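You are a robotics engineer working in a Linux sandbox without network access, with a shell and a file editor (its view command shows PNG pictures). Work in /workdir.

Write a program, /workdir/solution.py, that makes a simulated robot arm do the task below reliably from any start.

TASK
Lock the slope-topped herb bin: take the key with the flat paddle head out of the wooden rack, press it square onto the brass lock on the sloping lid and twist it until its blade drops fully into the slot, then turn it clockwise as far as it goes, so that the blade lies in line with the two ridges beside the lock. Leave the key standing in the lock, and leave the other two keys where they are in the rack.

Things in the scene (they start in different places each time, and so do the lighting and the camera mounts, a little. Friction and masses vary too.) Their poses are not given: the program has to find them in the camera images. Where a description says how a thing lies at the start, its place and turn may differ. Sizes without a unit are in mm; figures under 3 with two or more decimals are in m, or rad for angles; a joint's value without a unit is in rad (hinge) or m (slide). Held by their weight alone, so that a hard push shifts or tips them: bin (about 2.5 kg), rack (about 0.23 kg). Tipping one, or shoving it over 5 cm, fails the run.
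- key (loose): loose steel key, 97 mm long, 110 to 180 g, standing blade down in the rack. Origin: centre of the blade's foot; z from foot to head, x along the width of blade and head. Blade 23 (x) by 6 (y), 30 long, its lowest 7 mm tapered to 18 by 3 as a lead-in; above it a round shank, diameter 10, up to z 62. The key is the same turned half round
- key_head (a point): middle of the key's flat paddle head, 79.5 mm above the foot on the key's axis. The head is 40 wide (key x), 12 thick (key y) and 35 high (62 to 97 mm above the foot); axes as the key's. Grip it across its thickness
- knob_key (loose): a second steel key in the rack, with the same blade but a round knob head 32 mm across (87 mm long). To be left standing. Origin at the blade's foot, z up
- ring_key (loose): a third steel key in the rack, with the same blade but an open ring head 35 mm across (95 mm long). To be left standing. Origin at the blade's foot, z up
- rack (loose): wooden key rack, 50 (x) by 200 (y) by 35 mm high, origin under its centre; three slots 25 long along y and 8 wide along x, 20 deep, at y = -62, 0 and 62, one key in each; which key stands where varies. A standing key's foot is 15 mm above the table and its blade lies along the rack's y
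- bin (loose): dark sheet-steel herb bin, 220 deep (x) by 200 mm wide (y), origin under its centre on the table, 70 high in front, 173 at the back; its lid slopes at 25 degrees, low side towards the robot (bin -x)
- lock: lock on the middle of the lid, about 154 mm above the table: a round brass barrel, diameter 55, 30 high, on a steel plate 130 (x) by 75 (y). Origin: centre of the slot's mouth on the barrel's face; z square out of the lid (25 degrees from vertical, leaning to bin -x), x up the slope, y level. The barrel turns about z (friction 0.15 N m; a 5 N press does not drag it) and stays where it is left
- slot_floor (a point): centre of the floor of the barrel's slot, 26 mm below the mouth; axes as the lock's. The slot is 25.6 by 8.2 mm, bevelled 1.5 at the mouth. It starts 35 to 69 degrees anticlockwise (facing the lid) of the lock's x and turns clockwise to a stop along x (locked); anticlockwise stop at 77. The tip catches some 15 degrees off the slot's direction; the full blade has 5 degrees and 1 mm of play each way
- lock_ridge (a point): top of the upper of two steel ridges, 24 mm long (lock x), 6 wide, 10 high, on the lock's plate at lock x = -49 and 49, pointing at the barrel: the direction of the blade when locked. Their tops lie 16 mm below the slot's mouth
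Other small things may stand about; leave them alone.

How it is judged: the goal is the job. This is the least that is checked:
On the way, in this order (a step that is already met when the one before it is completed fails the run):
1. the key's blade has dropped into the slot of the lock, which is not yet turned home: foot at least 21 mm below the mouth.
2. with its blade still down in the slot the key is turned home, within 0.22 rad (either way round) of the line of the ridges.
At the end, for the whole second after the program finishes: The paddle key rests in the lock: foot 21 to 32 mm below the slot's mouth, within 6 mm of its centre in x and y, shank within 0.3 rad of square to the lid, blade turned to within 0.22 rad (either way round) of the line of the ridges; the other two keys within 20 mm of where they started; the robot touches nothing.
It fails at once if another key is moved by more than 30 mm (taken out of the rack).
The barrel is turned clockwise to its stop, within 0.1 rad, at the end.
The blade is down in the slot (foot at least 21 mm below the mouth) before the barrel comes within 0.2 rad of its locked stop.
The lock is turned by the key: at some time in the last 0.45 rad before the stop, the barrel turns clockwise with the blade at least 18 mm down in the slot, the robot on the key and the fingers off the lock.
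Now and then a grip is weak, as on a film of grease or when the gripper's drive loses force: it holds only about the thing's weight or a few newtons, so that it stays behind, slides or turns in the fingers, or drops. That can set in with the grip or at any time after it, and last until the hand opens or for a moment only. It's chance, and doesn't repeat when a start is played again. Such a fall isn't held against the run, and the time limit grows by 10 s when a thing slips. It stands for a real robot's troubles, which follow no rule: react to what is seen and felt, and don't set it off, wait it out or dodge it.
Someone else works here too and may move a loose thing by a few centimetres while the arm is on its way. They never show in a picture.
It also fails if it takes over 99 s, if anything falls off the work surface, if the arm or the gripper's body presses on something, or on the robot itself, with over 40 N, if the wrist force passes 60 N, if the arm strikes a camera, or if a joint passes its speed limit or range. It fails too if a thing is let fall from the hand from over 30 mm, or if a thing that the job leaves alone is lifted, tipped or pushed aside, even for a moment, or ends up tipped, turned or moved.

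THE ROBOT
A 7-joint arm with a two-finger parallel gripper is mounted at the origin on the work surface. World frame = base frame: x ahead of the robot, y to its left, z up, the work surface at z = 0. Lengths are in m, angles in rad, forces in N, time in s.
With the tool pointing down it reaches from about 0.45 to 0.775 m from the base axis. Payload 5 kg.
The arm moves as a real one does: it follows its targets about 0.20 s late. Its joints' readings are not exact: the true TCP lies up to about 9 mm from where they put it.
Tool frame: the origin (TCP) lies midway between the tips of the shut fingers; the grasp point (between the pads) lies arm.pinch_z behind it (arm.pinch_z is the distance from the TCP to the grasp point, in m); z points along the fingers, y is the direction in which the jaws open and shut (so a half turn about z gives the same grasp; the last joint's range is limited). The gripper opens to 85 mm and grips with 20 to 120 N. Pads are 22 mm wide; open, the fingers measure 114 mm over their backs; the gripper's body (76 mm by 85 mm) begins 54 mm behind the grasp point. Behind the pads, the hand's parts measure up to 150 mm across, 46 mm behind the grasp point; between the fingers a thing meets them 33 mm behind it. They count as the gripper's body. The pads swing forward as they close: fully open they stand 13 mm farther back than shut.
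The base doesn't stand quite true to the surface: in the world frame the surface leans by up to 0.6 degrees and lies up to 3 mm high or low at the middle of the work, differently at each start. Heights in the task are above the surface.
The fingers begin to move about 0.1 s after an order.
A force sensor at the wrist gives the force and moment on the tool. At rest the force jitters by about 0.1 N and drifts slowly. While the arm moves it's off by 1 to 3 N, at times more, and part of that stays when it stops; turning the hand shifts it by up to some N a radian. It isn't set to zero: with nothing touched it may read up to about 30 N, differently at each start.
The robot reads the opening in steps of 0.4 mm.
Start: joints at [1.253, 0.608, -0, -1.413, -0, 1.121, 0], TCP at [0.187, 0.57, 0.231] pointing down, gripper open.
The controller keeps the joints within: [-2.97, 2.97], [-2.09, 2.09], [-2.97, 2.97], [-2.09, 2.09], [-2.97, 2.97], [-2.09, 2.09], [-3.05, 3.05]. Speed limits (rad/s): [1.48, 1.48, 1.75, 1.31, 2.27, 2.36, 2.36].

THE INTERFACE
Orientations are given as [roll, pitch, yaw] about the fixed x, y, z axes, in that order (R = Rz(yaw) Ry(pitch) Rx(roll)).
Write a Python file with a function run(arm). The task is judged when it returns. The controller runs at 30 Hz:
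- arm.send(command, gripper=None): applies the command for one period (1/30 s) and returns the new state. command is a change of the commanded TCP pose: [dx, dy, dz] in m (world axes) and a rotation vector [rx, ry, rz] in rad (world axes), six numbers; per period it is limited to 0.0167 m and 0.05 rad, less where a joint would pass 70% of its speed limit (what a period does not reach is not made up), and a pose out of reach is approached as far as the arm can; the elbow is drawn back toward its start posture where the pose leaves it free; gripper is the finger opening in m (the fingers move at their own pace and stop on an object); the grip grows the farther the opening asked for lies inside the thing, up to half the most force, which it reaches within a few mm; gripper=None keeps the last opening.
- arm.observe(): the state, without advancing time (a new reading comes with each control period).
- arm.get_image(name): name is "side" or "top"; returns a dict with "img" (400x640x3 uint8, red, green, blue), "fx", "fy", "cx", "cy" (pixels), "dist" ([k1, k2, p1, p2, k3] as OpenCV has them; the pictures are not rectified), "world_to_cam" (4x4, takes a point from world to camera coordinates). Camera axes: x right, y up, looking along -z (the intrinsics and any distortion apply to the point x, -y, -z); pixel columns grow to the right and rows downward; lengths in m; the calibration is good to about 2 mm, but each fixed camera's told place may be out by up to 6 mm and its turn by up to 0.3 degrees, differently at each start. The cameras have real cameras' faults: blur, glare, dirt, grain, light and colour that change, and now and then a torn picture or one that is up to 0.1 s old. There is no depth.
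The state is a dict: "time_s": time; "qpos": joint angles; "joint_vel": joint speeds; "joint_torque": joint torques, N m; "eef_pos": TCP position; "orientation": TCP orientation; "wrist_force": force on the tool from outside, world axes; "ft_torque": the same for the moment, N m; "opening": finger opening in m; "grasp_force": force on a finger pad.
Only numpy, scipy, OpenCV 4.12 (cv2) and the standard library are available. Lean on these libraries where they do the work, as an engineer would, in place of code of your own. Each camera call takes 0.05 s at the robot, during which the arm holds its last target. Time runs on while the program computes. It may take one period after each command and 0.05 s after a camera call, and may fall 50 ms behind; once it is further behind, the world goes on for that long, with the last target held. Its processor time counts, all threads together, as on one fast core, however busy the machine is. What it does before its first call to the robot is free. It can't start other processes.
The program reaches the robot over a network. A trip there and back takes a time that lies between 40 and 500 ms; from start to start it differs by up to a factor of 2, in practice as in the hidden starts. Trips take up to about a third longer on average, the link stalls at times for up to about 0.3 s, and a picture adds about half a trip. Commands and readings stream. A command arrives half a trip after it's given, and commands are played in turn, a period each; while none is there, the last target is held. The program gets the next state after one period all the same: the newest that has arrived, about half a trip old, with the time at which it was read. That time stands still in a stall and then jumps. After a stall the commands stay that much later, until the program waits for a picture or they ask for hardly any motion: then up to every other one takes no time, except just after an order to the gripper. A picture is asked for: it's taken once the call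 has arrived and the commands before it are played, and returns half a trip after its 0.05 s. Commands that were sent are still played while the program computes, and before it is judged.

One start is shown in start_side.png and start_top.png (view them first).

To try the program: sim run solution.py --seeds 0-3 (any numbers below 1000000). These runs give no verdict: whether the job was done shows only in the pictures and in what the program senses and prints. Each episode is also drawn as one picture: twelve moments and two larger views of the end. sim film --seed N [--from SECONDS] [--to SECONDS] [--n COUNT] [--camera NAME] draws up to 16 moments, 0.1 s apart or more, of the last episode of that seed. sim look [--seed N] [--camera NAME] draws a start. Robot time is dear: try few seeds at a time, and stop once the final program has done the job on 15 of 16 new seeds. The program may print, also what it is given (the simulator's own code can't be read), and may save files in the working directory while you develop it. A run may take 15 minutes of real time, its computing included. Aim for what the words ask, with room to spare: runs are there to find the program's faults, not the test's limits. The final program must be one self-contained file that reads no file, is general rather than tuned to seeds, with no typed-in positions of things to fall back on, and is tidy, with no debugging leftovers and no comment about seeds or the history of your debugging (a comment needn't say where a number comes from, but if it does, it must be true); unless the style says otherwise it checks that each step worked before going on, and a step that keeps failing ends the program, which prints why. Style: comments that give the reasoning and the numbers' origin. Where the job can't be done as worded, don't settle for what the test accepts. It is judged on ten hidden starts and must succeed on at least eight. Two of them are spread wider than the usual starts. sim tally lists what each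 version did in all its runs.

View /workdir/start_side.png

View /workdir/start_top.png

```bash
cd /workdir; ls -la; sim --help; sim run --help; sim look --help; sim film --help; nproc; python3 -c "import cv2,scipy,numpy;print(cv2.__version__,scipy.__version__,numpy.__version__)"; python3 -c "import matplotlib"
```

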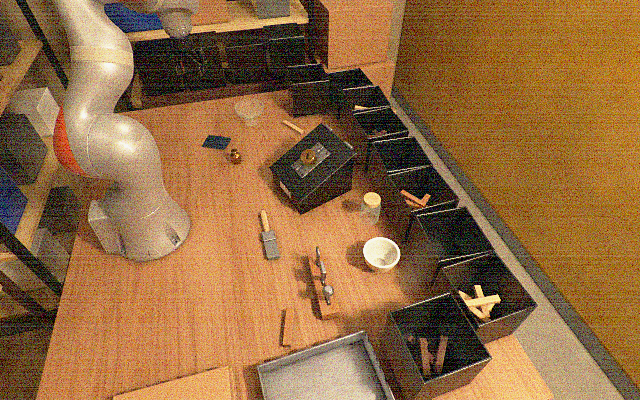

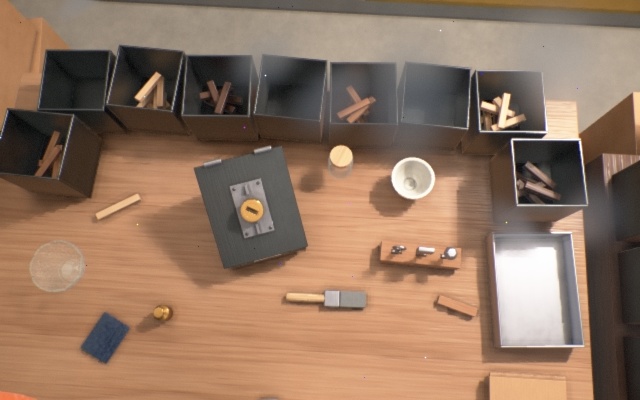

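```text
total 988
drwxr-xr-x  3 agent agent   4096 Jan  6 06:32 .
drwxr-xr-x 23 root  root    4096 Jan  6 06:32 ..
drwxr-xr-x  2 agent agent   4096 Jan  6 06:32 pics
-rw-r--r--  1 agent agent 677713 Jan  1  1970 start_side.png
-rw-r--r--  1 agent agent 318995 Jan  1  1970 start_top.png
usage: sim [-h] {run,look,film,tally} ...

positional arguments:
  {run,look,film,tally}

options:
  -h, --help            show this help message and exit
usage: sim run [-h] [--seeds SEEDS] [--film] program

positional arguments:
  program

options:
  -h, --help     show this help message and exit
  --seeds SEEDS
  --film
usage: sim look [-h] [--seed SEED] [--camera CAMERA]

options:
  -h, --help       show this help message and exit
  --seed SEED
  --camera CAMERA
usage: sim film [-h] [--seed SEED] [--from START] [--to STOP] [--n N]
                [--camera CAMERA]

options:
  -h, --help       show this help message and exit
  --seed SEED
  --from START
  --to STOP
  --n N
  --camera CAMERA
4
4.12.0 1.16.1 2.3.5
Traceback (most recent call last):
  File "<string>", line 1, in <module>
    import matplotlib
ModuleNotFoundError: No module named 'matplotlib'
```

```bash
cd /workdir; for s in 1 2 3 4 5 6; do sim look --seed $s; done; ls -la pics; sim tally
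```

```text
picture: /workdir/pics/look_1.png
picture: /workdir/pics/look_2.png
picture: /workdir/pics/look_3.png
picture: /workdir/pics/look_4.png
picture: /workdir/pics/look_5.png
picture: /workdir/pics/look_6.png
total 2748
drwxr-xr-x 2 agent agent   4096 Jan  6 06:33 .
drwxr-xr-x 3 agent agent   4096 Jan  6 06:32 ..
-rw-r--r-- 1 agent agent 389910 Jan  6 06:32 look_1.png
-rw-r--r-- 1 agent agent 402686 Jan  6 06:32 look_2.png
-rw-r--r-- 1 agent agent 475140 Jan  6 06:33 look_3.png
-rw-r--r-- 1 agent agent 611277 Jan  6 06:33 look_4.png
-rw-r--r-- 1 agent agent 507087 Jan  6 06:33 look_5.png
-rw-r--r-- 1 agent agent 405400 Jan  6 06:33 look_6.png
no runs yet
```

```bash
cd /workdir; python3 -c "
import cv2,numpy as np
im=[cv2.imread(f'pics/look_{i}.png') for i in range(1,7)]
print(im[0].shape)
cv2.imwrite('pics/m.png',np.vstack([np.hstack(im[i:i+2]) for i in (0,2,4)]))"
```

View /workdir/pics/m.png

```text
(400, 640, 3)
```

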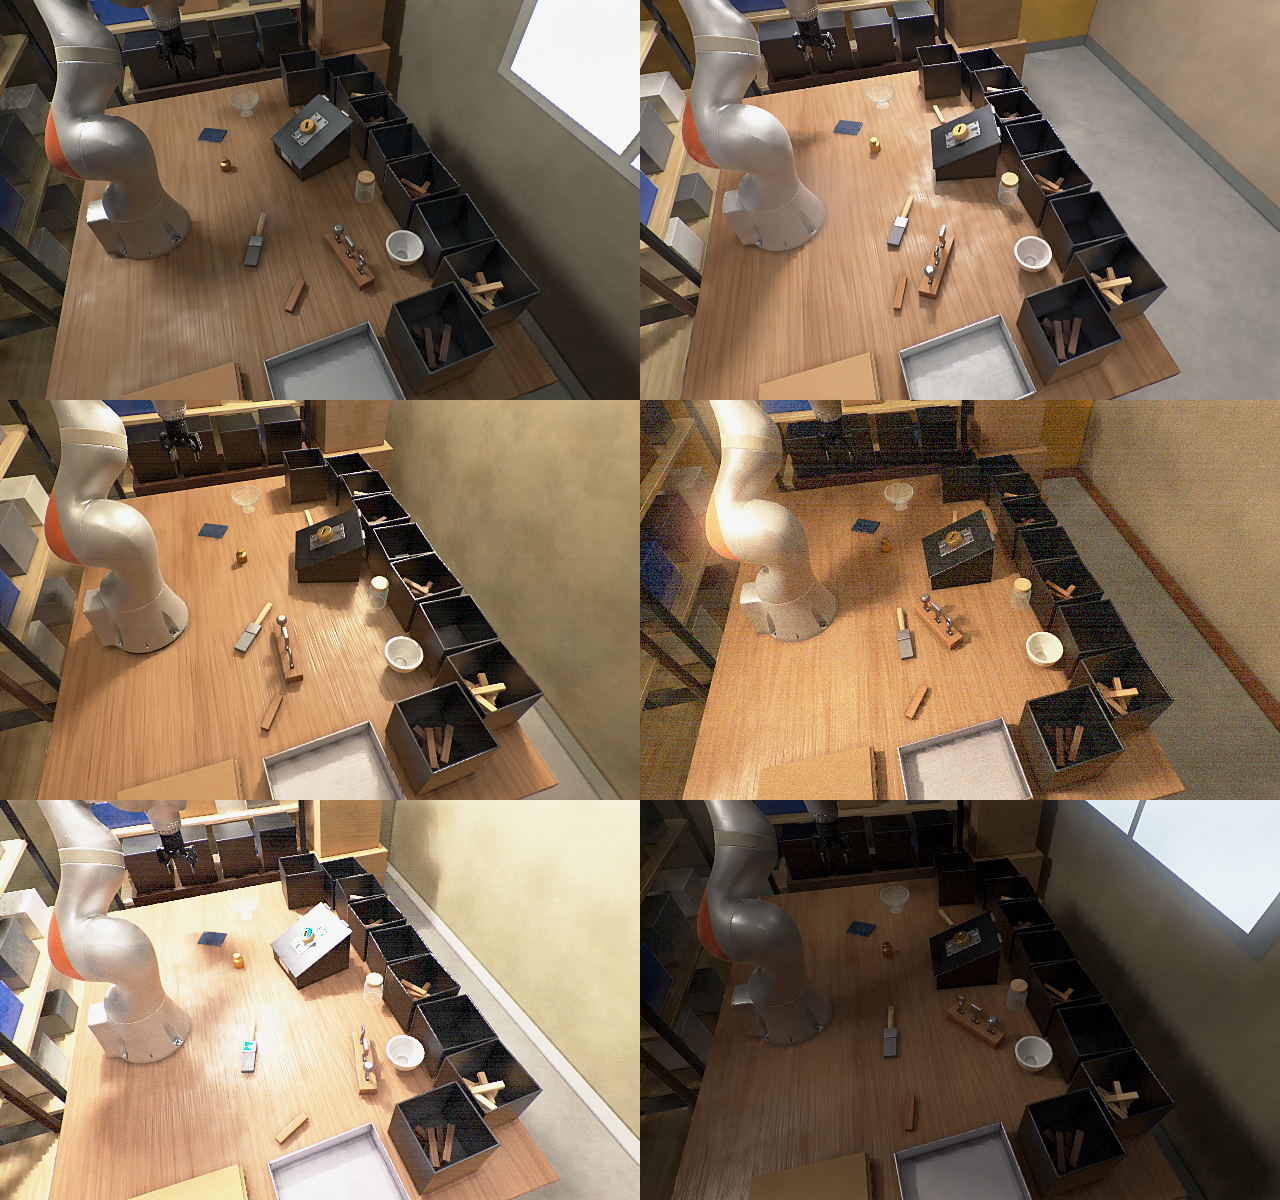

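```bash
cd /workdir; mkdir -p data dev; cat > dev/cap.py <<'E'
import pickle,os,time,numpy as np
def run(arm):
    s=arm.observe()
    D={'s':s,'top':[],'side':[]}
    for i in range(4):
        for c in ('top','side'):
            D[c].append(arm.get_image(c))
    s2=arm.observe()
    print(s2['time_s'],arm.pinch_z,[a for a in dir(arm) if a[0]!='_'])
    n=len(os.listdir('/workdir/data'))
    name='/workdir/data/cap_%.6f.pkl'%(D['top'][0]['world_to_cam'][0,3])
    pickle.dump(D,open(name,'wb'));print(name)
    if n==0:
        print(s)
        for c in('top','side'): print({k:v for k,v in D[c][0].items() if k!='img'})
E
time sim run dev/cap.py --seeds 0-11; ls data pics
```

```text
seed 0: ran (3.06 s)
  peaks (forces smoothed over 0.04 s; joint_speed as a share of its limit): {'wrist_N': 0.03, 'joint_speed': 0.0}
  printed:
    1.7 0.0187 ['IKError', 'get_image', 'observe', 'pinch_z', 'send']
    /workdir/data/cap_-0.118649.pkl
seed 1: ran (2.92 s)
  peaks (forces smoothed over 0.04 s; joint_speed as a share of its limit): {'wrist_N': 0.03, 'joint_speed': 0.0}
  printed:
    1.5667 0.0187 ['IKError', 'get_image', 'observe', 'pinch_z', 'send']
    /workdir/data/cap_-0.096397.pkl
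seed 2: ran (2.93 s)
  peaks (forces smoothed over 0.04 s; joint_speed as a share of its limit): {'wrist_N': 0.03, 'joint_speed': 0.0}
  printed:
    1.5833 0.0187 ['IKError', 'get_image', 'observe', 'pinch_z', 'send']
    /workdir/data/cap_-0.078324.pkl
    {'time_s': 0.0, 'qpos': array([ 1.25300798e+00,  6.07802746e-01,  4.29479996e-06, -1.41319860e+00,
           -4.21588361e-06,  1.12060671e+00,  1.38323553e-06]), 'joint_vel': array([ 7.52125831e-04,  4.67706494e-04,  7.51729162e-04, -9.77230187e-04,
            6.60822821e-04,  2.35678281e-04,  8.35489540e-05]), 'joint_torque': array([-7.12289345e-02, -5.83691311e+01, -6.30271769e-01,  2.37825102e+01,
           -6.45175651e-01,  2.75775014e-02, -4.97655829e-03]), 'eef_pos': array([0.18747421, 0.56994429, 0.23131995]), 'orientation': array([3.14159131e+00, 1.53999638e-05, 1.25301195e+00]), 'wrist_force': array([ -0.53229379,  -5.19066034, -20.14042766]), 'ft_torque': array([ 0.17146352,  0.28317314, -0.079572  ]), 'grasp_force': 0.0, 'opening': 0.085314}
    {'fx': 507.1111111111111, 'fy': 507.1111111111111, 'cx': 324.72222222222223, 'cy': 212.83333333333334, 'dist': array([-0.0007,  0.    ,  0.    ,  0.    ,  0.    ]), 'world_to_cam': array([[-0.09493038, -0.99547473, -0.00427681, -0.07832438],
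           [ 0.96946394, -0.09342408,  0.2267413 , -0.57594844],
           [-0.22611479,  0.01737842,  0.97394563, -1.21118511],
           [ 0.        ,  0.        ,  0.        ,  1.        ]])}
    {'fx': 366.73, 'fy': 366.79, 'cx': 320.78, 'cy': 191.74, 'dist': array([-3.283e-02,  3.659e-02, -2.300e-04,  3.000e-05, -1.260e-02]), 'world_to_cam': array([[ 0.95591255, -0.29352967,  0.00845694, -0.5831772 ],
           [ 0.21607735,  0.72259857,  0.65662919, -0.09915177],
           [-0.19885112, -0.62585273,  0.75416615, -1.21302142],
           [ 0.        ,  0.        ,  0.        ,  1.        ]])}
seed 3: ran (3.33 s)
  peaks (forces smoothed over 0.04 s; joint_speed as a share of its limit): {'wrist_N': 0.03, 'joint_speed': 0.0}
  printed:
    1.9583 0.0187 ['IKError', 'get_image', 'observe', 'pinch_z', 'send']
    /workdir/data/cap_-0.117667.pkl
seed 4: ran (3.58 s)
  peaks (forces smoothed over 0.04 s; joint_speed as a share of its limit): {'wrist_N': 0.03, 'joint_speed': 0.0}
  printed:
    2.2083 0.0187 ['IKError', 'get_image', 'observe', 'pinch_z', 'send']
    /workdir/data/cap_-0.154527.pkl
seed 5: ran (2.94 s)
  peaks (forces smoothed over 0.04 s; joint_speed as a share of its limit): {'wrist_N': 0.03, 'joint_speed': 0.0}
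  printed:
    1.5917 0.0187 ['IKError', 'get_image', 'observe', 'pinch_z', 'send']
    /workdir/data/cap_-0.074892.pkl
seed 6: ran (3.87 s)
  peaks (forces smoothed over 0.04 s; joint_speed as a share of its limit): {'wrist_N': 0.04, 'joint_speed': 0.0}
  printed:
    2.4667 0.0187 ['IKError', 'get_image', 'observe', 'pinch_z', 'send']
    /workdir/data/cap_-0.144850.pkl
seed 7: ran (3.61 s, 0.08 s of it while the program computed)
  peaks (forces smoothed over 0.04 s; joint_speed as a share of its limit): {'wrist_N': 0.03, 'joint_speed': 0.0}
  printed:
    2.1583 0.0187 ['IKError', 'get_image', 'observe', 'pinch_z', 'send']
    /workdir/data/cap_-0.161934.pkl
seed 8: ran (3.51 s)
  peaks (forces smoothed over 0.04 s; joint_speed as a share of its limit): {'wrist_N': 0.03, 'joint_speed': 0.0}
  printed:
    2.1333 0.0187 ['IKError', 'get_image', 'observe', 'pinch_z', 'send']
    /workdir/data/cap_-0.091203.pkl
seed 9: ran (3.22 s)
  peaks (forces smoothed over 0.04 s; joint_speed as a share of its limit): {'wrist_N': 0.03, 'joint_speed': 0.0}
  printed:
    1.8583 0.0187 ['IKError', 'get_image', 'observe', 'pinch_z', 'send']
    /workdir/data/cap_-0.099282.pkl
seed 10: ran (3.33 s)
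  peaks (forces smoothed over 0.04 s; joint_speed as a share of its limit): {'wrist_N': 0.02, 'joint_speed': 0.0}
  printed:
    1.9667 0.0187 ['IKError', 'get_image', 'observe', 'pinch_z', 'send']
    /workdir/data/cap_-0.147330.pkl
seed 11: ran (3.55 s)
  peaks (forces smoothed over 0.04 s; joint_speed as a share of its limit): {'wrist_N': 0.03, 'joint_speed': 0.0}
  printed:
    2.175 0.0187 ['IKError', 'get_image', 'observe', 'pinch_z', 'send']
    /workdir/data/cap_-0.139199.pkl
12 run
data:
cap_-0.074892.pkl
cap_-0.078324.pkl
cap_-0.091203.pkl
cap_-0.096397.pkl
cap_-0.099282.pkl
cap_-0.117667.pkl
cap_-0.118649.pkl
cap_-0.139199.pkl
cap_-0.144850.pkl
cap_-0.147330.pkl
cap_-0.154527.pkl
cap_-0.161934.pkl

pics:
look_1.png
look_2.png
look_3.png
look_4.png
look_5.png
look_6.png
m.png

real	0m50.101s
user	0m0.032s
sys	0m0.004s
```

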